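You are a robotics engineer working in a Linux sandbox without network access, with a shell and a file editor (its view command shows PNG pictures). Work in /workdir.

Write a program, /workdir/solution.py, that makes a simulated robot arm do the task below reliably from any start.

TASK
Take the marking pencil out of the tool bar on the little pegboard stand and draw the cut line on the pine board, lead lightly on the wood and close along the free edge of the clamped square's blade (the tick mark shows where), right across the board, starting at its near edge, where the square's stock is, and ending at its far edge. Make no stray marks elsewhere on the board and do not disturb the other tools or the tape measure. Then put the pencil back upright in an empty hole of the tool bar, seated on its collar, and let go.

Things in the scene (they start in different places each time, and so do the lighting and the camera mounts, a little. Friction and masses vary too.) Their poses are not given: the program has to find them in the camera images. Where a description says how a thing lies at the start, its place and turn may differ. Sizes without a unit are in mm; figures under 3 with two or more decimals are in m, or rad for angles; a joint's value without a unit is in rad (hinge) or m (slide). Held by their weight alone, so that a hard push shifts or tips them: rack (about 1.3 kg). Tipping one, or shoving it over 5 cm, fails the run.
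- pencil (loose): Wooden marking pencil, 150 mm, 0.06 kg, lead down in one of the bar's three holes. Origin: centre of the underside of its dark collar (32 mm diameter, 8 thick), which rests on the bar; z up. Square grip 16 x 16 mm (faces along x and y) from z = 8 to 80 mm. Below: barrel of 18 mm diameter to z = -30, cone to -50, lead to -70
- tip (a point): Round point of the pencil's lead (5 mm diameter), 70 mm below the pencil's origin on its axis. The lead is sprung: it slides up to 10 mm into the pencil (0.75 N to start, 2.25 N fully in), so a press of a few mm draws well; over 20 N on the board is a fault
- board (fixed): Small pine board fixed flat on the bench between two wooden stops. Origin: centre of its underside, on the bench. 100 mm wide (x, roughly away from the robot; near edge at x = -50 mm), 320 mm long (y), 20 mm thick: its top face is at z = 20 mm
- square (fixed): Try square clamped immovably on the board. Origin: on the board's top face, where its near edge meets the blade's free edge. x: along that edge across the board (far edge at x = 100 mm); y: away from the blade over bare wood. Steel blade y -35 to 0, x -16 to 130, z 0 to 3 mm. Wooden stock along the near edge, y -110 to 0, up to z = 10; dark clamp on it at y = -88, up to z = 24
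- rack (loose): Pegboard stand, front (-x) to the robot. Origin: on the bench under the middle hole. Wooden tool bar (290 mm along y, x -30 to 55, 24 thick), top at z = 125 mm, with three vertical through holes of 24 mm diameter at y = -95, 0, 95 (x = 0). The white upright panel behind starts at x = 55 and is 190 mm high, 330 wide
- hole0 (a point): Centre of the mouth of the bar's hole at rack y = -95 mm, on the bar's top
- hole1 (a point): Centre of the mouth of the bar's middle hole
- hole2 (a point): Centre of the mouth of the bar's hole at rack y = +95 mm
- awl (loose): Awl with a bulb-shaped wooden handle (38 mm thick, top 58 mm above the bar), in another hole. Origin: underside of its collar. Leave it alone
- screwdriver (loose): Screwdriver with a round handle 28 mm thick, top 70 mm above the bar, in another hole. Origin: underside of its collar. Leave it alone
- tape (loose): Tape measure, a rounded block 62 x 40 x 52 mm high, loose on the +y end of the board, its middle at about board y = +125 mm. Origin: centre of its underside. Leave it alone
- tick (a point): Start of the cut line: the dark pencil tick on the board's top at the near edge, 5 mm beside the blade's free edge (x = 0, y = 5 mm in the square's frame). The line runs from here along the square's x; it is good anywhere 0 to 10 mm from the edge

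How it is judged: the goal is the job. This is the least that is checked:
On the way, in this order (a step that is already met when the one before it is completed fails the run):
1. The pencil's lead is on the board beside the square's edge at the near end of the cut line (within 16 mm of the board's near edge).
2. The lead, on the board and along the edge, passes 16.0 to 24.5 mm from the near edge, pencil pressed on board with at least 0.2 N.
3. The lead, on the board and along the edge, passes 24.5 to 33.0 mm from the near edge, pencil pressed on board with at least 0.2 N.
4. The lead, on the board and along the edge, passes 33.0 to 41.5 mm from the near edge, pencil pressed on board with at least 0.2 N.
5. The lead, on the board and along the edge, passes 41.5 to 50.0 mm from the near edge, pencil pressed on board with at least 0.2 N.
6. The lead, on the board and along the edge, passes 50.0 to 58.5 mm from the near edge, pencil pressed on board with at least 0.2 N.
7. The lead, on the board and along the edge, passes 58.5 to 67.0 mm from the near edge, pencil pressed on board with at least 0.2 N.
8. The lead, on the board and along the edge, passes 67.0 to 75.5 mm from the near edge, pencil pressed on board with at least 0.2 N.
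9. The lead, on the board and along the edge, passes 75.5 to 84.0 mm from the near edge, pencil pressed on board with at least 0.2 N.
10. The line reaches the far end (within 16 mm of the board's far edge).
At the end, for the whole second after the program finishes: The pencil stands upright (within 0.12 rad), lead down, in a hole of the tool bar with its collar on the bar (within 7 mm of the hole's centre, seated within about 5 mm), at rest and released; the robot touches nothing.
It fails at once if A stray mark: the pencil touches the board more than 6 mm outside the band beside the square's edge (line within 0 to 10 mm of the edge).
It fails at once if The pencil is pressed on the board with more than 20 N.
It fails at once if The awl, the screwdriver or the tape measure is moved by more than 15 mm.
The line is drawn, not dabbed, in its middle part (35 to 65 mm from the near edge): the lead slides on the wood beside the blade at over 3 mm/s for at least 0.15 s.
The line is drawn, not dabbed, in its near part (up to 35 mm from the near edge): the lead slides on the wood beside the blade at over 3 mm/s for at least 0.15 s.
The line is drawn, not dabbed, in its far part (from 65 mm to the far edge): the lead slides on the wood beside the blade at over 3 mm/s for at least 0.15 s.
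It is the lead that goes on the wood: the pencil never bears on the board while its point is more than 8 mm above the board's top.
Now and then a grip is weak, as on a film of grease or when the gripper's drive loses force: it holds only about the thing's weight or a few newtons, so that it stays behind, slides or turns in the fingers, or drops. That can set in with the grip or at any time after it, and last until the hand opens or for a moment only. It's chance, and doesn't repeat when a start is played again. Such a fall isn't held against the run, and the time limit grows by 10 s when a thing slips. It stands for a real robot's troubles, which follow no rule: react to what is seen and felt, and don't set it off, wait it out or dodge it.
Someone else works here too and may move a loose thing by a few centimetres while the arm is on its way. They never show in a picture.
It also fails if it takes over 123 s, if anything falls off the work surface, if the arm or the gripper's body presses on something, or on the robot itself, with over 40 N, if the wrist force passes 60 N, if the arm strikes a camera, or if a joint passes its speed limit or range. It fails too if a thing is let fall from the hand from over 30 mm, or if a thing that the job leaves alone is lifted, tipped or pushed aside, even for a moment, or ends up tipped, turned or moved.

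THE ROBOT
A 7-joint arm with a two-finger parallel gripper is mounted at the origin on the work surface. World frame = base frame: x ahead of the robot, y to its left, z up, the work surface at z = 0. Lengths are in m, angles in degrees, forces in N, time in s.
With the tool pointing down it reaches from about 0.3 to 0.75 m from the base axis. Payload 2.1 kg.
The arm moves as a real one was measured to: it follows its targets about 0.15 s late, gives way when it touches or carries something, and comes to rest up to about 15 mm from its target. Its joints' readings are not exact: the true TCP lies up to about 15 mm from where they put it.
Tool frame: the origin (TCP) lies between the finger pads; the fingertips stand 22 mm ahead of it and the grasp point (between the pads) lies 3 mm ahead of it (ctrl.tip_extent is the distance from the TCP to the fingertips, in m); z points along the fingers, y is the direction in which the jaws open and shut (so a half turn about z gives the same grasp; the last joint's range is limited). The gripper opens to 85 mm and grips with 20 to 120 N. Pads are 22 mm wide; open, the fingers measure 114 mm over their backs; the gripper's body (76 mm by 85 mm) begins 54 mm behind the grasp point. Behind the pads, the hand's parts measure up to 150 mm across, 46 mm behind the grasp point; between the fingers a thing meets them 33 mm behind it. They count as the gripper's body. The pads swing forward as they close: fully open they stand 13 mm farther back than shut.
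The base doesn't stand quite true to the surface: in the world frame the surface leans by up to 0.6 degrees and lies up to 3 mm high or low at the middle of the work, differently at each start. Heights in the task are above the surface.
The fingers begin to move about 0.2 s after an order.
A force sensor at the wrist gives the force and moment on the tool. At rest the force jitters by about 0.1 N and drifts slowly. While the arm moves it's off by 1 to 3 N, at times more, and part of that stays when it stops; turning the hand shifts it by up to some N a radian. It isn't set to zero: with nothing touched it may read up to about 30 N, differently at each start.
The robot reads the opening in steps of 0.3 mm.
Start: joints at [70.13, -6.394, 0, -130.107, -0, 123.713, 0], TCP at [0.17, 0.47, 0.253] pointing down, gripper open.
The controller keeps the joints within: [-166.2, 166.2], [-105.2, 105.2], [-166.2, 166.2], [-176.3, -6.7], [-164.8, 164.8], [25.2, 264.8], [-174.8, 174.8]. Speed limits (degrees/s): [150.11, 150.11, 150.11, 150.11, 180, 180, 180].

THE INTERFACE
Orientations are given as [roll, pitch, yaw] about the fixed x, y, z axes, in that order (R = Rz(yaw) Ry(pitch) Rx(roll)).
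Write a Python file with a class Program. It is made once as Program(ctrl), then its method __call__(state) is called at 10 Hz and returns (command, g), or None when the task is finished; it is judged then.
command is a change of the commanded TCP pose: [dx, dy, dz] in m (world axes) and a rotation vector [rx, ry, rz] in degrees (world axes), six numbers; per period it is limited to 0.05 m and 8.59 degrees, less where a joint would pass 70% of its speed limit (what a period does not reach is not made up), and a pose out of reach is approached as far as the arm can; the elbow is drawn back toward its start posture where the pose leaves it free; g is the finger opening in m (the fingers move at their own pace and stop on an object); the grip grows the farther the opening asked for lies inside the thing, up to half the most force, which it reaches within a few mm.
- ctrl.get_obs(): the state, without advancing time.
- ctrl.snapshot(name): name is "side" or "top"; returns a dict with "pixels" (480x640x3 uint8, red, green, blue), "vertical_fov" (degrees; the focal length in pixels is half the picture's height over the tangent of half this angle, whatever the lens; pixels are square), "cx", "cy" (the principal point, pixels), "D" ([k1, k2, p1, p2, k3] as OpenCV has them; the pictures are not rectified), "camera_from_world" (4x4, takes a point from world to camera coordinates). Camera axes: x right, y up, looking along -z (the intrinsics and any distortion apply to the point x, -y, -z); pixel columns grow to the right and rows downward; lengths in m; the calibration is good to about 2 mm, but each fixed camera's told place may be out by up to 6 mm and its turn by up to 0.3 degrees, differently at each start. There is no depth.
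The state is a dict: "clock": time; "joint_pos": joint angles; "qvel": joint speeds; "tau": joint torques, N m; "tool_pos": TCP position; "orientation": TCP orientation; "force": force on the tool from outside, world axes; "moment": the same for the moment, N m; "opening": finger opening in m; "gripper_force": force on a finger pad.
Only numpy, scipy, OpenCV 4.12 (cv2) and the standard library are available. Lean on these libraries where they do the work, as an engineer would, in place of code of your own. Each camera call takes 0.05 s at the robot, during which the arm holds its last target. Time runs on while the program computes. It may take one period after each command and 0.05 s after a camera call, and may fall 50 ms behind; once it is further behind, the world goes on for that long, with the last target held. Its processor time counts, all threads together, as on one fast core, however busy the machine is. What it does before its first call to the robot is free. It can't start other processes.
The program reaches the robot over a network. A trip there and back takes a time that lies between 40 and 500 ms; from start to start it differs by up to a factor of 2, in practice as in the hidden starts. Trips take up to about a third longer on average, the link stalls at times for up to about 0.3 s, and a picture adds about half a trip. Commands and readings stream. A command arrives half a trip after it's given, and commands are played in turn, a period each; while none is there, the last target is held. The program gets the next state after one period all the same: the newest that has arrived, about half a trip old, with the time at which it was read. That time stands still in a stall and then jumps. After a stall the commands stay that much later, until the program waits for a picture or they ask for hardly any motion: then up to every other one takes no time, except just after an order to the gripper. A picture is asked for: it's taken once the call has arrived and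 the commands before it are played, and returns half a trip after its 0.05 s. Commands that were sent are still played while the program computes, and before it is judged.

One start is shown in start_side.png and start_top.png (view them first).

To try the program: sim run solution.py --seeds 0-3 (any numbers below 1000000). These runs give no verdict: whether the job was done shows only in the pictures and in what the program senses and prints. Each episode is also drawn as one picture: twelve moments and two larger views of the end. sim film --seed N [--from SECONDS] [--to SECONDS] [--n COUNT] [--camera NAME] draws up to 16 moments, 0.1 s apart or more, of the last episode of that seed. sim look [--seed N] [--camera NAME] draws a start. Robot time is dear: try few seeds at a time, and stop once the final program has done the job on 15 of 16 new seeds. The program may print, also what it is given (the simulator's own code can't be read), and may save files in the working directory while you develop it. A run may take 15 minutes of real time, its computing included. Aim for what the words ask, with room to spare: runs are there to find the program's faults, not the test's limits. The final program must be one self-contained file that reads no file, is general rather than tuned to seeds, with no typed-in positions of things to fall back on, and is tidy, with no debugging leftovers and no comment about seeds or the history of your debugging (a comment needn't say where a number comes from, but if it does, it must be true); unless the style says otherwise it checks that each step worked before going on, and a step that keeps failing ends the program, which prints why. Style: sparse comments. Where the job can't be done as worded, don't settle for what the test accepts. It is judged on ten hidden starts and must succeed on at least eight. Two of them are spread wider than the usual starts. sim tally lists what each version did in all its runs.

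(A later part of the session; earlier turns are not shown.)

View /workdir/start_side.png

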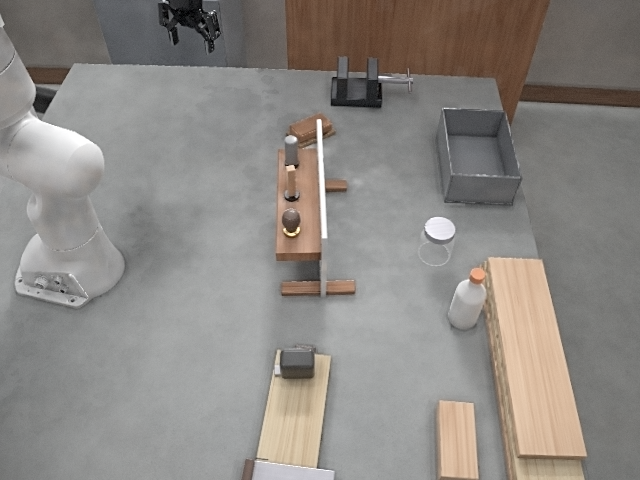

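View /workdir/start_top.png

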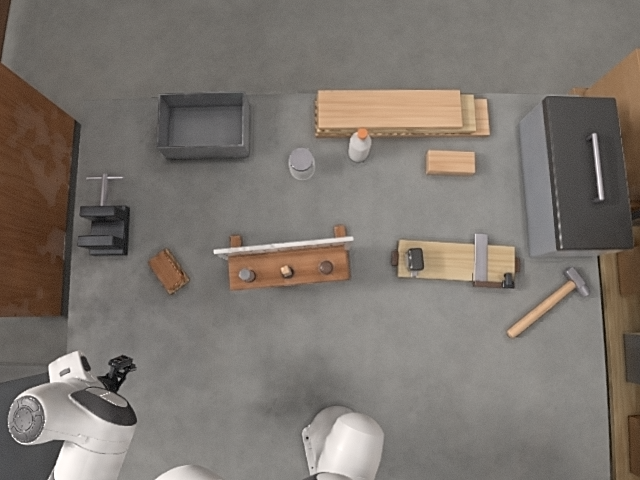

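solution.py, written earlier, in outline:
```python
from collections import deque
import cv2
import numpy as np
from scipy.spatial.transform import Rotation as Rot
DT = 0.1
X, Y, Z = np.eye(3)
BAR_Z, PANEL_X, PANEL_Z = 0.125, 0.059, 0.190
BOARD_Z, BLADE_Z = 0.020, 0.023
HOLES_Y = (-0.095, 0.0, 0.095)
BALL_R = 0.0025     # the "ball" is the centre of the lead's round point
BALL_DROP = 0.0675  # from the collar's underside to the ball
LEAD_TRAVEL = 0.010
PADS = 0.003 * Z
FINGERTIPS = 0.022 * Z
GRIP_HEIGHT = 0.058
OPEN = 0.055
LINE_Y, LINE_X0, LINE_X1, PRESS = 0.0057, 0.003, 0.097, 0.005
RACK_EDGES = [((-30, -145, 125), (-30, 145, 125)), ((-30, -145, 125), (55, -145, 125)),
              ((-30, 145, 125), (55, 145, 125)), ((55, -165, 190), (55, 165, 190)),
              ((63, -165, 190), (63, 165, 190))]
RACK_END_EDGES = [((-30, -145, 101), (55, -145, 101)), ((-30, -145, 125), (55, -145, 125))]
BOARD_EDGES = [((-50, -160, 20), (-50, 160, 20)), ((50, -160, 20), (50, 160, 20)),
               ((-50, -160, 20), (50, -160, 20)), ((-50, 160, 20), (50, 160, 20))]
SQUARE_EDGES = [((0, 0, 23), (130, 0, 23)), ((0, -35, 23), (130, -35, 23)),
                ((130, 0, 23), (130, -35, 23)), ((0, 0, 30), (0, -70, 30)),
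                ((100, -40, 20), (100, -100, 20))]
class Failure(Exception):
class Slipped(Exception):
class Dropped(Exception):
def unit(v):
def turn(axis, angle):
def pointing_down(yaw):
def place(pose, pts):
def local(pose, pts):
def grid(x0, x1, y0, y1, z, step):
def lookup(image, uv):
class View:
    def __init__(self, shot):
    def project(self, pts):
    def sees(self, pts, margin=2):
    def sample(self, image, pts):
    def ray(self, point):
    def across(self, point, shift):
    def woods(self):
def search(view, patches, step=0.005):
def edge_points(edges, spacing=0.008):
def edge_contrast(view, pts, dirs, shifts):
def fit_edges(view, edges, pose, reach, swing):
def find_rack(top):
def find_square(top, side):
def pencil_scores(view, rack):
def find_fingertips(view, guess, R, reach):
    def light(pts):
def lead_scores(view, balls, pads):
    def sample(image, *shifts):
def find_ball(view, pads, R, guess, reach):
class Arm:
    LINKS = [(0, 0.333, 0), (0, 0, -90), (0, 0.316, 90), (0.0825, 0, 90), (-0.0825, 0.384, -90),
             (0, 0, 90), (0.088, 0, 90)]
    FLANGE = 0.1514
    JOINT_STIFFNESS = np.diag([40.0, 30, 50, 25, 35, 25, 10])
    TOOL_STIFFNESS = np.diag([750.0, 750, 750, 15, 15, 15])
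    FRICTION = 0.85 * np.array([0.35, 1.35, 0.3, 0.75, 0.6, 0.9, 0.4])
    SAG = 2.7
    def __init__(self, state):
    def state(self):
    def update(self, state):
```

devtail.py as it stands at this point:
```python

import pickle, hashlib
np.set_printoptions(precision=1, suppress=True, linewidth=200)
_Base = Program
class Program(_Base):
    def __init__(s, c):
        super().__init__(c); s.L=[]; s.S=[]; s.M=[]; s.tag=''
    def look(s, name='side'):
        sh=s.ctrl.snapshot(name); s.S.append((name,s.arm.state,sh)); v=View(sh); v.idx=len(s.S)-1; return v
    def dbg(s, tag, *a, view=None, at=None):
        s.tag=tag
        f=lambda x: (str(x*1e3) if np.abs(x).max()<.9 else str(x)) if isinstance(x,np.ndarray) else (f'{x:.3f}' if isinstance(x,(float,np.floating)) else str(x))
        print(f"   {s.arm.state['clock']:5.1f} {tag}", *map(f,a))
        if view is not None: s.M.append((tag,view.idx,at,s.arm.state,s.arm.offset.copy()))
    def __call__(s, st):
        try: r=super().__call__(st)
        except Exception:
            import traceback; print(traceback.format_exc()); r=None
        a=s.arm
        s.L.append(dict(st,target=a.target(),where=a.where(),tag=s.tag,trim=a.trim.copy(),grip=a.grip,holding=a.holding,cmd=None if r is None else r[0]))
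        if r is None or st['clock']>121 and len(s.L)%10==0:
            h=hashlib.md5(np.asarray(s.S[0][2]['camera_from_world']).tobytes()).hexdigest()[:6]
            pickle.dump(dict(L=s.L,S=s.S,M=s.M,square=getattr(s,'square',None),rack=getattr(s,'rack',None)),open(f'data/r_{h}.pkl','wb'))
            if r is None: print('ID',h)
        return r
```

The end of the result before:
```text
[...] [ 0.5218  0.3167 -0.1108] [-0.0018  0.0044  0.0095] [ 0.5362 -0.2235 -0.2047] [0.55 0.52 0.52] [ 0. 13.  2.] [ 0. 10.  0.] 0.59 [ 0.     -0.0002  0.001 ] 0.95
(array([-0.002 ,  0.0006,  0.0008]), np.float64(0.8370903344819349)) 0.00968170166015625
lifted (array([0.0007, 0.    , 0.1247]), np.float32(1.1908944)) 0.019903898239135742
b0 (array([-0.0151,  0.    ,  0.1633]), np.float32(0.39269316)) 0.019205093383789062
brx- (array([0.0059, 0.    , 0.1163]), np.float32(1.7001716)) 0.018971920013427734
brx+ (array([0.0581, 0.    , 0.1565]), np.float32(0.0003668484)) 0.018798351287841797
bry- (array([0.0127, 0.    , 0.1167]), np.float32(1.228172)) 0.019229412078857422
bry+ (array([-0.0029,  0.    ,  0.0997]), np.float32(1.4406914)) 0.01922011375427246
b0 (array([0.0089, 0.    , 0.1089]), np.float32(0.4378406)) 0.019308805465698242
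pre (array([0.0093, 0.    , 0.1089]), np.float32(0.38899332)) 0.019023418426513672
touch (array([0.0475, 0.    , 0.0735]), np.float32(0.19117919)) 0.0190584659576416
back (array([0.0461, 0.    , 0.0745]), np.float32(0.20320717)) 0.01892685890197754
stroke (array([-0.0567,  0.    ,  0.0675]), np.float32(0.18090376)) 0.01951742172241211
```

```bash
cd /workdir; cat > run.sh <<'E'
cat solution.py devtail.py > dev.py; sim run dev.py --seeds $1
E
cat > show.py <<'E'
from solution import *
import pickle,sys
np.set_printoptions(precision=1,suppress=True,linewidth=200)
rows=[]
for h in sys.argv[1:]:
    d=pickle.load(open(f'data/r_{h}.pkl','rb')); T=[]
    for tag,i,at,st,off in d['M'][:8]:
        v=View(d['S'][i][2]); c=np.round(v.project(at[1])).astype(int); w=48; S=5
        im=cv2.resize(cv2.getRectSubPix(d['S'][i][2]['pixels'],(w+1,w+1),tuple(map(float,c))),None,fx=S,fy=S,interpolation=cv2.INTER_CUBIC)[...,::-1].copy()
        for p,col in zip(at,((255,0,0),(0,255,0))):
            q=(v.project(p)-c+w/2+.5)*S-.5; cv2.circle(im,tuple(np.round(q).astype(int)),2,col,-1)
        cv2.putText(im,f'{h} {tag} {st["clock"]:.0f}',(3,15),0,.5,(0,0,255),1); T.append(im)
    while len(T)<8: T.append(np.zeros((245,245,3),np.uint8))
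    rows.append(np.hstack(T))
cv2.imwrite('m1.png',np.vstack(rows))
E
cat > trace.py <<'E'
from solution import *
import pickle,sys
np.set_printoptions(precision=1,suppress=True,linewidth=200)
d=pickle.load(open(f'data/r_{sys.argv[1]}.pkl','rb')); a,b=map(float,sys.argv[2:4]); pose=d[sys.argv[4]]; k=int(sys.argv[5]) if len(sys.argv)>5 else 2
for l in [l for l in d['L'] if a<=l['clock']<=b][::k]:
    print(f"{l['clock']:.1f} {l['tag'][:6]}",local(pose,l['target'])*1e3,local(pose,l['where'])*1e3,l['force'],l['trim']*1e3,f"{l['opening']*1e3:.1f} {l['gripper_force']:.0f}")
E
sh run.sh 1
```

```text
seed 1: ran (76.58 s, 5.03 s of it while the program computed)
  peaks (forces smoothed over 0.04 s; joint_speed as a share of its limit): {'wrist_N': 21.39, 'joint_speed': 0.26}
  printed:
         0.0 survey 0.574 0.422 0.555 [25.7  0.   1.9] [ 553.3  253.8 -199.9] [ 507.7 -181.6  -40. ]
         5.8 rack [ 2.2  0.4 -7.5] 0.968
         5.8 rack wide [ 2.2  0.2 -6. ] 0.969
    [  5.8 s] the rack has been moved
         8.5 rack [-1.4  0.   9. ] 0.989
         8.5 fingers [-2.8  0.1 -0.2] 0.839
        11.8 panel [ 59.4 -99.4 192.7]
        12.7 offset [-2.5  3.1 -2.9]
        14.2 rack [-1.  -0.2  4. ] 0.933
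        17.8 rack [-0.8 -0.2  5.5] 0.784
        17.8 at grip [ 1.  -0.8 56.5] [ 93.8 -76.3  87.1]
        19.1 closed 0.016 58.397 [ 137.2 -486.2 -404.3]
        24.9 ball [ 1.7  0.  -6.5] 0.958
        29.9 blade -0.002 [ 51.4 -15.1  15.7] [ 1.9  4.5 -0.4]
        33.1 ball [-2.7  0.   7.7] 0.953
        33.1 ball error [-2.4 -5.4  0. ] [-2.3  0.6 36.7]
    [ 33.1 s] the pencil slipped (the lead is not where it should be): taking a fresh grip
        38.5 rack [-2.2 -0.2  7.5] 0.977
        38.5 rack wide [-2.2 -0.2  7. ] 0.978
    [ 38.5 s] the rack has been moved
        38.5 ball [-3.5  0.  -3.7] 1.022
        42.0 rack [ 1.4  0.  -2. ] 0.961
        46.4 seat False [0.5 0.3 3.7] [-0.7 -0.2  2.4]
        50.0 final [10.3  0.   0.1]
        52.3 rack [ 1.1  0.  -2. ] 0.937
        55.2 rack [-6.4  2.  11.5] 0.790
        55.2 rack wide [ -8.6 -20.4  43. ] 0.799
    [ 55.2 s] the rack has been moved
        58.4 rack [0.8 1.2 0. ] 0.887
    [ 60.2 s] touched something on the way down
        61.8 rack [0.2 2.  5.5] 0.892
        61.8 rack wide [  9.4  20.4 -49. ] 0.920
    [ 61.8 s] the rack has been moved
        64.7 rack [-0.6  0.2  9.5] 0.930
        67.6 rack [0.2 0.2 4. ] 0.787
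        67.6 at grip [-0.   1.2 57.7] [ -59.9 -331.3 -198.1]
        69.1 closed 0.016 58.471 [-136.7 -480.8  288.1]
    [ 70.4 s] the pencil left the fingers
    [ 74.1 s] giving up: dropped
    ID e7d12c
seed 1 drawn, picture: /workdir/pics/film_8_1.png
1 run
```

```bash
cd /workdir; python3 show.py e7d12c; python3 trace.py e7d12c 8 12.8 rack; python3 trace.py e7d12c 24 34 square;  python3 trace.py e7d12c 38 48 rack 3; python3 trace.py e7d12c 67 72 rack 1
python3 - <<'E'
import pickle,cv2,numpy as np
d=pickle.load(open('data/r_e7d12c.pkl','rb'))
T=[]
for n,st,sh in d['S']:
    if n=='side':
        im=cv2.resize(sh['pixels'][40:260,290:440,::-1],None,fx=2,fy=2).copy(); cv2.putText(im,f"{st['clock']:.0f}",(3,20),0,.7,(0,0,255),2);T.append(im)
while len(T)%6:T.append(T[0]*0)
cv2.imwrite('m2.png',np.vstack([np.hstack(T[i:i+6]) for i in range(0,len(T),6)]))
E
```

View /workdir/m1.png

View /workdir/m2.png

```text
8.0 rack w [ 60.1 -99.5 220. ] [ 61.2 -96.  217.2] [-1.2 -4.3 -1.9] [0. 0. 0.] 0.0 0
8.2 rack w [ 60.1 -99.5 220. ] [ 61.4 -95.  217.8] [-1.2 -4.4 -2. ] [0. 0. 0.] 0.0 0
8.4 rack w [ 60.1 -99.5 220. ] [ 61.9 -95.  218.1] [-1.1 -4.4 -2.2] [0. 0. 0.] 0.0 0
9.1 finger [  58.  -100.   217.5] [ 59.3 -95.4 217.8] [-1.3 -4.6 -2.1] [0. 0. 0.] 0.0 0
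9.3 finger [ 59.  -99.8 212.7] [ 59.2 -95.4 217.8] [-1.2 -4.5 -2. ] [0. 0. 0.] 0.0 0
9.5 finger [ 59.9 -99.6 208.8] [ 59.3 -95.5 217.8] [-1.2 -4.4 -2.1] [0. 0. 0.] 0.0 0
9.7 finger [ 60.1 -99.5 207.6] [ 59.4 -95.8 217.3] [-1.1 -4.5 -1.6] [0. 0. 0.] 0.0 0
9.9 finger [ 60.1 -99.5 205.7] [ 60.  -96.  212.5] [-1.3 -4.5 -2.1] [-0.1 -0.6  0. ] 0.0 0
10.1 finger [ 60.1 -99.5 203.5] [ 61.1 -95.6 207.7] [-0.9 -4.4 -1.8] [-0.4 -1.3  0. ] 0.0 0
10.3 finger [ 60.1 -99.5 201.3] [ 61.4 -95.6 207.2] [-0.8 -4.6 -1.9] [-0.5 -1.6  0. ] 0.0 0
10.5 finger [ 60.1 -99.5 199.1] [ 61.3 -96.5 205.8] [-0.9 -4.5 -2.1] [-0.7 -1.9  0. ] 0.0 0
10.7 finger [ 60.1 -99.5 196.9] [ 61.2 -97.2 203.3] [-1.1 -4.6 -2.2] [-1.  -2.3  0. ] 0.0 0
10.9 finger [ 60.1 -99.5 194.7] [ 61.1 -97.6 201.5] [-0.9 -4.3 -2.1] [-1.3 -2.6  0. ] 0.0 0
11.1 finger [ 60.1 -99.5 192.5] [ 61.  -97.7 199.1] [-0.9 -4.4 -2. ] [-1.5 -2.9  0. ] 0.0 0
11.3 finger [ 60.1 -99.5 190.3] [ 60.9 -98.3 196.8] [-1.  -4.  -1.9] [-1.7 -3.1  0. ] 0.0 0
11.5 finger [ 60.1 -99.5 188.1] [ 60.6 -98.7 194.5] [-0.9 -4.8 -1.9] [-1.8 -3.2  0. ] 0.0 0
11.7 finger [ 60.1 -99.5 185.9] [ 60.6 -99.  192.7] [-2.4 -4.9  0.5] [-1.9 -3.3  0. ] 0.0 1
11.9 panel [ 59.8 -96.9 188.2] [ 60.1 -96.  189.9] [-2.2 -4.8  2.1] [-1.9 -3.3  0. ] -0.0 2
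12.1 panel [ 59.9 -97.8 199.9] [ 60.1 -96.  189.8] [-2.9 -4.9  4.3] [-1.9 -3.3  0. ] -0.0 3
12.3 panel [ 60.  -98.8 215. ] [ 60.1 -96.  189.8] [-2.9 -4.9  4.9] [-1.9 -3.3  0. ] -0.0 3
12.5 panel [ 60.1 -99.4 223.3] [ 60.4 -96.4 190.4] [-1.2 -4.4 -2.1] [-1.9 -3.3  0. ] 0.0 0
12.7 offset [ 57.2 -99.3 243.8] [ 62.2 -99.3 219.4] [-1.7 -5.1 -1.9] [-1.9 -3.3  0. ] 0.0 0
24.1 closed [ 49.4 -44.7  74.6] [ 37.7 -19.6 106.6] [-1.1 -4.7 -2.7] [-3.3 -0.9  0.7] 15.6 59
24.3 closed [ 49.4 -44.7  74.6] [ 43.6 -38.5  80.7] [ 0.1 -5.1 -2.5] [-3.3 -0.9  0.7] 15.6 58
24.5 closed [ 49.4 -44.7  74.6] [ 45.9 -45.7  69. ] [-0.5 -4.5 -3.6] [-3.3 -0.9  0.7] 15.6 58
24.7 closed [ 49.4 -44.7  74.6] [ 48.7 -45.7  71. ] [-0.8 -4.1 -2.9] [-3.3 -0.9  0.7] 15.6 59
24.9 ball [ 50.9 -41.1  75.3] [ 50.5 -42.4  72.7] [-0.9 -4.5 -2.7] [-3.3 -0.9  0.7] 15.6 59
25.6 ball [ 50.3 -40.8  71. ] [ 50.6 -42.4  72.2] [-0.9 -4.2 -2.6] [-3.3 -0.9  0.7] 15.6 59
25.8 ball [ 49.6 -40.4  66.7] [ 50.6 -42.4  72.2] [-0.8 -4.3 -2.8] [-3.3 -0.9  0.7] 15.6 59
26.0 ball [ 49.5 -39.9  64.9] [ 50.6 -42.3  72.1] [-0.8 -4.2 -2.8] [-3.3 -0.9  0.7] 15.6 59
26.2 ball [ 49.5 -37.9  61. ] [ 49.9 -42.2  70.3] [-0.7 -4.1 -2.8] [-3.3 -0.9  0.7] 15.6 58
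26.4 ball [ 49.6 -34.8  54.7] [ 48.3 -41.9  65.6] [-1.  -4.5 -3.2] [-3.2 -0.7  0.8] 15.6 58
26.6 ball [ 49.7 -31.6  48.5] [ 48.5 -41.2  63.6] [-1.  -4.3 -3. ] [-3.  -0.4  0.9] 15.6 58
26.8 ball [ 49.8 -28.5  42.2] [ 48.4 -37.8  59.8] [-1.3 -4.8 -2.2] [-2.8 -0.3  1. ] 15.6 58
27.0 ball [ 49.9 -25.3  36. ] [ 48.5 -34.1  52.9] [-0.8 -4.3 -2.4] [-2.6 -0.3  1. ] 15.6 58
27.2 ball [ 49.9 -24.3  34.1] [ 48.8 -31.8  48.1] [-0.7 -4.3 -3. ] [-2.4 -0.2  1.1] 15.6 58
27.4 ball [ 49.9 -23.5  32.4] [ 49.2 -29.4  43.8] [-1.  -4.2 -2.4] [-2.3 -0.2  1.1] 15.6 58
27.6 ball [ 49.9 -22.5  30.4] [ 49.2 -25.6  36.9] [-0.6 -4.3 -2.8] [-2.2 -0.2  1.1] 15.6 58
27.8 ball [ 50.  -21.5  28.4] [ 49.8 -24.1  33. ] [-0.9 -4.4 -2.6] [-2.1 -0.2  1.1] 15.6 58
28.0 ball [ 50.  -20.5  26.5] [ 50.  -23.9  32.7] [-0.9 -4.6 -2.5] [-2.1 -0.2  1.1] 15.6 58
28.2 ball [ 50.  -19.5  24.5] [ 50.  -22.5  30.8] [-0.8 -4.2 -2.8] [-2.1 -0.2  1.1] 15.6 58
28.4 ball [ 50.  -18.5  22.6] [ 50.1 -21.7  29. ] [-0.6 -4.6 -2.8] [-2.2 -0.2  1.1] 15.6 58
28.6 ball [ 50.1 -17.5  20.6] [ 50.4 -21.2  27.6] [-0.9 -5.  -1.6] [-2.2 -0.2  1.1] 15.6 58
28.8 ball [ 50.1 -16.5  18.6] [ 50.6 -20.4  26.3] [-0.7 -4.7 -1.3] [-2.3 -0.2  1.1] 15.6 59
29.0 ball [ 50.1 -15.5  16.7] [ 50.8 -19.6  24.4] [-0.6 -4.5 -1. ] [-2.5 -0.1  1.1] 15.6 59
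29.2 ball [ 50.1 -14.5  14.7] [ 50.9 -18.9  22.8] [-0.9 -4.7 -1. ] [-2.6 -0.1  1.1] 15.6 59
29.4 ball [ 50.2 -13.6  12.7] [ 51.1 -18.   21.2] [-1.1 -4.6 -0.8] [-2.8 -0.1  1.1] 15.6 59
29.6 ball [ 50.2 -12.6  10.8] [ 51.1 -17.2  19.4] [-0.6 -5.  -0.3] [-3.  -0.   1.2] 15.6 59
29.8 ball [ 50.2 -11.6   8.8] [ 51.2 -16.4  17.9] [-1.3 -4.9  1.2] [-3.2  0.   1.2] 15.6 59
30.0 blade [ 50.4 -11.2  11. ] [ 51.4 -15.1  15.6] [-1.3 -5.   2.1] [-3.2  0.   1.2] 15.6 59
30.2 blade [ 50.8 -12.8  21.1] [ 51.6 -14.9  15.4] [-1.8 -5.2  4.1] [-3.2  0.   1.2] 15.6 59
30.4 blade [ 51.2 -14.4  31.3] [ 51.8 -14.7  15.2] [-1.9 -5.1  5.8] [-3.2  0.   1.2] 15.6 59
30.6 blade [ 51.4 -15.1  35.7] [ 52.1 -14.6  15.6] [-1.5 -4.8  1.3] [-3.2  0.   1.2] 15.6 59
30.8 blade [ 50.1 -16.5  37.4] [ 52.3 -14.6  19. ] [-1.2 -4.5 -0.9] [-3.2  0.   1.2] 15.6 59
31.0 blade [ 44.6 -16.3  39. ] [ 52.7 -16.4  30.4] [-0.9 -4.9 -2.5] [-3.2  0.   1.2] 15.6 59
31.2 blade [ 35.3 -13.3  39.4] [ 51.9 -17.6  35.9] [-0.9 -4.2 -2.7] [-3.2  0.   1.2] 15.6 59
31.4 blade [24.7 -8.6 38.7] [ 51.1 -18.7  36.5] [-1.1 -4.2 -2.8] [-3.2  0.   1.2] 15.6 58
31.6 blade [14.1 -3.8 37.9] [ 49.3 -20.   37.9] [-0.6 -4.6 -3.1] [-3.2  0.   1.2] 15.6 58
31.8 blade [ 4.4  0.8 37.2] [ 39.9 -17.4  38.3] [-0.8 -4.7 -2.5] [-3.2  0.   1.2] 15.6 58
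32.0 blade [ 1.   3.7 36.7] [ 27.6 -11.4  37.9] [-1.1 -4.6 -2.9] [-3.2  0.   1.2] 15.6 59
32.2 blade [ 1.8  4.8 36.6] [15.6 -5.7 37. ] [-1.3 -4.7 -2.7] [-3.2  0.   1.2] 15.6 59
32.4 blade [ 3.   4.8 36.6] [ 5.8 -1.  36.2] [-0.8 -4.4 -3.5] [-3.2  0.   1.2] 15.6 59
32.6 blade [ 3.   4.8 36.6] [ 0.3  3.2 36.5] [-1.  -4.7 -3.1] [-3.2  0.   1.2] 15.6 58
32.8 blade [ 3.   4.8 36.6] [-0.2  5.3 36.7] [-1.  -4.2 -2.5] [-3.2  0.   1.2] 15.6 58
33.0 blade [ 3.   4.8 36.6] [ 0.   6.  36.7] [-1.  -4.5 -2.6] [-3.2  0.   1.2] 15.6 58
33.8 ball e [ 3.   4.8 40.3] [ 0.2  6.5 36.7] [-0.9 -4.6 -2.8] [-3.2  0.   1.2] 15.6 59
34.0 ball e [ 3.   4.8 49.1] [ 0.2  6.5 36.7] [-1.1 -4.5 -2.7] [-3.2  0.   1.2] 15.6 59
38.1 ball e [-78.9 -94.4 165. ] [-79.8 -90.5 164.6] [-1.1 -4.4 -3.2] [-3.2  0.   1.2] 15.6 59
38.3 ball e [-78.9 -94.4 165. ] [-80.3 -89.9 164.8] [-0.8 -4.7 -3.1] [-3.2  0.   1.2] 15.6 59
40.2 ball [-69.7 -94.8 165.3] [-84.8 -88.5 168.7] [-0.8 -4.5 -2.8] [-3.2  0.   1.2] 15.6 59
40.5 ball [-39.8 -95.3 159.3] [-84.2 -89.5 168.5] [-1.3 -4.1 -3. ] [-3.2  0.   1.2] 15.6 59
40.8 ball [-11.  -95.2 152.3] [-69.1 -96.4 165.8] [-1.  -4.  -2.3] [-3.2  0.   1.2] 15.6 59
41.1 ball [ -0.3 -95.1 142.2] [-36.4 -96.4 158.8] [-0.8 -4.3 -2.8] [-3.2  0.   1.2] 15.6 59
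41.4 ball [ -0.3 -95.1 140. ] [-10.8 -95.5 151. ] [-1.2 -4.5 -2.1] [-3.2  0.   1.2] 15.6 59
41.7 ball [ -0.3 -95.1 140. ] [ -1.9 -94.9 139.8] [-1.2 -4.3 -2.9] [-3.2  0.   1.2] 15.6 59
42.0 rack [ -0.3 -95.1 139.4] [ -1.3 -94.6 138.7] [-1.2 -4.3 -2.6] [-3.2  0.   1.2] 15.6 59
42.8 rack [ -0.3 -95.1 133.7] [ -1.2 -94.7 138.7] [-1.2 -4.6 -2.8] [-3.2  0.   1.2] 15.6 59
43.1 rack [ -0.3 -95.1 126.2] [ -1.2 -94.7 138.7] [-1.3 -4.5 -2.8] [-3.2  0.   1.2] 15.6 59
43.4 rack [ -0.3 -95.1 120. ] [ -1.4 -94.9 133. ] [-1.3 -4.6 -2.7] [-3.  -0.1  1.2] 15.6 59
43.7 rack [ -0.3 -95.1 114.7] [ -1.3 -94.8 125.1] [-1.2 -4.5 -2.7] [-2.7 -0.2  1.2] 15.6 59
44.0 rack [ -0.3 -95.1 104.3] [ -1.  -94.9 119.5] [-1.2 -4.4 -2.7] [-2.5 -0.3  1.2] 15.6 59
44.3 rack [ -0.3 -95.1  93.8] [ -0.9 -95.1 113.8] [-1.2 -4.3 -2.7] [-2.4 -0.4  1.2] 15.6 59
44.6 rack [ -0.3 -95.1  83.2] [ -0.8 -95.2 102.3] [-0.8 -4.2 -2.7] [-2.2 -0.4  1.2] 15.6 59
44.9 rack [ -0.3 -95.1  72.7] [ -0.6 -95.2  92.3] [-1.2 -4.6 -3.1] [-2.2 -0.4  1.2] 15.6 59
45.2 rack [ -0.3 -95.1  65.5] [ -0.5 -95.2  81.4] [-1.4 -4.6 -3. ] [-2.1 -0.4  1.2] 15.6 59
45.5 rack [ -0.3 -95.1  63.3] [ -0.5 -95.1  70.9] [-1.  -4.8 -2.9] [-2.  -0.4  1.2] 15.6 59
45.8 rack [ -0.3 -95.1  60.3] [ -0.1 -94.9  64.1] [-1.  -4.7 -3.2] [-2.  -0.4  1.2] 15.6 59
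46.1 rack [ -0.3 -95.1  57.3] [ -0.1 -94.9  63.4] [-1.1 -4.1 -2.9] [-2.1 -0.5  1.2] 15.6 59
46.4 seat [  0.2 -94.8  61.2] [  0.2 -94.8  61.2] [-1.6 -4.7 -0.6] [-2.2 -0.5  1.2] 15.6 59
46.7 seat [  0.2 -94.8 183.1] [ -0.1 -95.2 182.9] [-2.1 -4.9  2.6] [-2.2 -0.5  1.2] 15.6 59
47.0 seat [  0.2 -94.8 183.1] [ -0.1 -95.1 183.1] [-1.6 -4.9 -0. ] [-2.2 -0.5  1.2] 15.6 59
47.3 seat [  0.1 -94.9 188.8] [ -0.2 -95.  183.1] [-1.2 -4.6 -2. ] [-2.2 -0.5  1.2] 54.2 0
47.6 seat [ -0.  -95.  211.8] [ -0.2 -95.  183.1] [-1.  -4.6 -1.8] [-2.2 -0.5  1.2] 54.9 0
47.9 seat [ -0.2 -95.1 238.5] [  1.2 -94.2 189.3] [-0.9 -4.7 -2.4] [-2.2 -0.5  1.2] 54.9 0
67.1 rack [  0. -95. 183.] [ -0.7 -93.8 189.5] [-1.3 -4.5 -1.6] [-2.1 -0.8  1.2] 54.9 0
67.2 rack [  0. -95. 183.] [ -0.6 -94.  185.5] [-0.9 -4.8 -2. ] [-2.1 -0.8  1.2] 54.9 0
67.3 rack [  0. -95. 183.] [ -0.4 -94.  183.3] [-1.5 -4.7 -2.2] [-2.1 -0.8  1.2] 54.9 0
67.4 rack [  0. -95. 183.] [ -0.2 -94.  182.7] [-1.2 -4.6 -2. ] [-2.1 -0.8  1.2] 54.9 0
67.5 rack [  0. -95. 183.] [ -0.  -93.9 182.7] [-0.9 -4.6 -1.9] [-2.1 -0.8  1.2] 54.9 0
67.6 at gri [  0. -95. 183.] [ -0.  -93.8 182.7] [-1.2 -4.7 -2. ] [-2.1 -0.8  1.2] 54.9 0
68.2 at gri [  0. -95. 183.] [  0.  -93.9 182.7] [-1.  -4.6 -1.9] [-2.1 -0.8  1.2] 54.9 0
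68.4 at gri [  0. -95. 183.] [  0.  -93.9 182.7] [-1.1 -4.5 -1.9] [-2.1 -0.8  1.2] 54.9 0
68.5 at gri [  0. -95. 183.] [  0.  -93.9 182.7] [-1.2 -4.6 -2. ] [-2.1 -0.8  1.2] 54.9 0
68.6 at gri [  0. -95. 183.] [  0.  -93.9 182.7] [-1.1 -4.6 -1.9] [-2.1 -0.8  1.2] 54.9 0
68.7 at gri [  0. -95. 183.] [  0.  -93.9 182.7] [-1.  -4.6 -1.9] [-2.1 -0.8  1.2] 54.9 0
68.8 at gri [  0. -95. 183.] [  0.  -93.9 182.7] [-1.  -4.7 -2.1] [-2.1 -0.8  1.2] 43.1 0
68.9 at gri [  0. -95. 183.] [  0.  -93.9 182.8] [-1.2 -4.7 -2. ] [-2.1 -0.8  1.2] 28.1 0
69.0 at gri [  0. -95. 183.] [  0.4 -94.  183.1] [-1.4 -4.8 -1.7] [-2.1 -0.8  1.2] 15.6 58
69.1 closed [  0.  -95.   58.9] [  1.  -93.6  57.5] [-1.1 -4.8 -1.3] [-2.1 -0.8  1.2] 15.6 58
69.2 closed [  0.  -95.   61.9] [  1.1 -93.6  57.5] [-1.1 -4.7 -1.4] [-2.1 -0.8  1.2] 15.3 63
69.2 closed [  0.  -95.   66.4] [  1.  -93.6  57.4] [-1.2 -4.5 -2. ] [-2.1 -0.8  1.2] 15.9 5
69.4 closed [  0.  -95.   72.4] [  1.  -93.6  57.4] [-1.3 -4.8 -1.9] [-2.1 -0.8  1.2] 15.9 3
69.5 closed [  0.  -95.   78.4] [  1.  -93.6  57.4] [-1.2 -4.8 -1.9] [-2.1 -0.8  1.2] 15.9 3
69.5 closed [  0.  -95.   84.4] [  1.  -93.6  57.4] [-1.2 -4.6 -1.9] [-2.1 -0.8  1.2] 15.9 3
69.7 closed [  0.  -95.   90.4] [  1.2 -93.5  57.9] [-1.2 -4.8 -2.5] [-2.1 -0.8  1.2] 15.9 3
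69.7 closed [  0.  -95.   96.4] [  1.9 -93.1  59.8] [-0.9 -4.2 -2.7] [-2.1 -0.8  1.2] 15.9 3
69.9 closed [  0.  -95.  102.4] [  2.2 -93.   66.1] [-1.1 -3.9 -3.1] [-2.3 -1.   1.2] 15.9 3
70.0 closed [  0.  -95.  108.4] [  2.3 -93.   73.6] [-1.1 -3.8 -1.6] [-2.6 -1.1  1.2] 15.9 2
70.1 closed [  0.  -95.  113.6] [  2.1 -93.2  81.4] [-1.1 -5.  -2.3] [-2.8 -1.2  1.2] 15.9 3
70.2 closed [  0. -95. 117.] [  1.9 -93.3  86.6] [-1.  -4.8 -2.7] [-3.  -1.3  1.2] 15.9 3
70.3 closed [  0.  -95.  117.4] [  1.9 -93.3  93.2] [-1.5 -4.4 -2.8] [-3.2 -1.5  1.2] 15.9 3
70.4 closed [  0.  -95.  119.5] [  2.1 -93.3  99. ] [-1.8 -4.4 -1.8] [-3.2 -1.5  1.2] 15.3 3
70.4 closed [  0.  -95.  245.1] [  0.6 -94.1 229. ] [-1.  -3.8 -2.1] [-3.2 -1.5  1.2] 3.4 0
70.6 closed [  0.  -95.  245.1] [  0.3 -94.3 236.7] [-0.5 -4.9 -1.9] [-3.2 -1.5  1.2] 0.0 0
70.7 closed [  0.  -95.  245.1] [ -0.1 -94.5 241.8] [-1.1 -4.2 -1.7] [-3.2 -1.5  1.2] 0.0 0
70.8 closed [  0.  -95.  245.1] [ -0.6 -94.8 244.7] [-0.7 -4.5 -1.7] [-3.2 -1.5  1.2] 0.0 0
70.8 closed [  0.  -95.  245.1] [ -1.  -95.  245.5] [-0.7 -4.3 -2.1] [-3.2 -1.5  1.2] 0.0 0
71.0 closed [  0.  -95.  245.1] [ -1.1 -95.1 245.9] [-1.  -4.6 -2.1] [-3.2 -1.5  1.2] 0.0 0
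71.1 closed [  0.  -95.  245.1] [ -1.1 -95.1 246. ] [-0.9 -4.5 -2.2] [-3.2 -1.5  1.2] 9.5 0
71.2 closed [  0.  -95.  245.1] [ -1.1 -95.1 246. ] [-1.  -4.5 -2.1] [-3.2 -1.5  1.2] 22.0 0
71.2 closed [  0.  -95.  245.1] [ -1.1 -95.1 246. ] [-0.8 -4.4 -2.3] [-3.2 -1.5  1.2] 34.6 0
71.4 closed [  0.  -95.  249.9] [ -1.1 -95.1 245.9] [-0.9 -4.5 -2. ] [-3.2 -1.5  1.2] 53.9 0
71.5 closed [  0.  -95.  259.4] [ -1.1 -95.1 245.9] [-0.9 -4.4 -2.2] [-3.2 -1.5  1.2] 54.9 0
71.6 closed [ -3.  -94.  270.9] [ -1.1 -95.1 245.9] [-0.9 -4.4 -2.3] [-3.2 -1.5  1.2] 54.9 0
71.7 closed [-10.5 -91.4 283.3] [ -1.1 -95.1 245.9] [-0.8 -4.4 -2.2] [-3.2 -1.5  1.2] 54.9 0
71.8 closed [-22.4 -87.3 296.6] [ -1.1 -95.1 245.9] [-0.9 -4.5 -2.2] [-3.2 -1.5  1.2] 54.9 0
71.9 closed [-38.7 -81.7 306. ] [ -1.  -95.  246.8] [-0.9 -4.4 -2.4] [-3.2 -1.5  1.2] 54.9 0
71.9 closed [-59.4 -74.6 311.5] [ -0.6 -94.8 249.8] [-0.3 -4.7 -2.8] [-3.2 -1.5  1.2] 54.9 0
```

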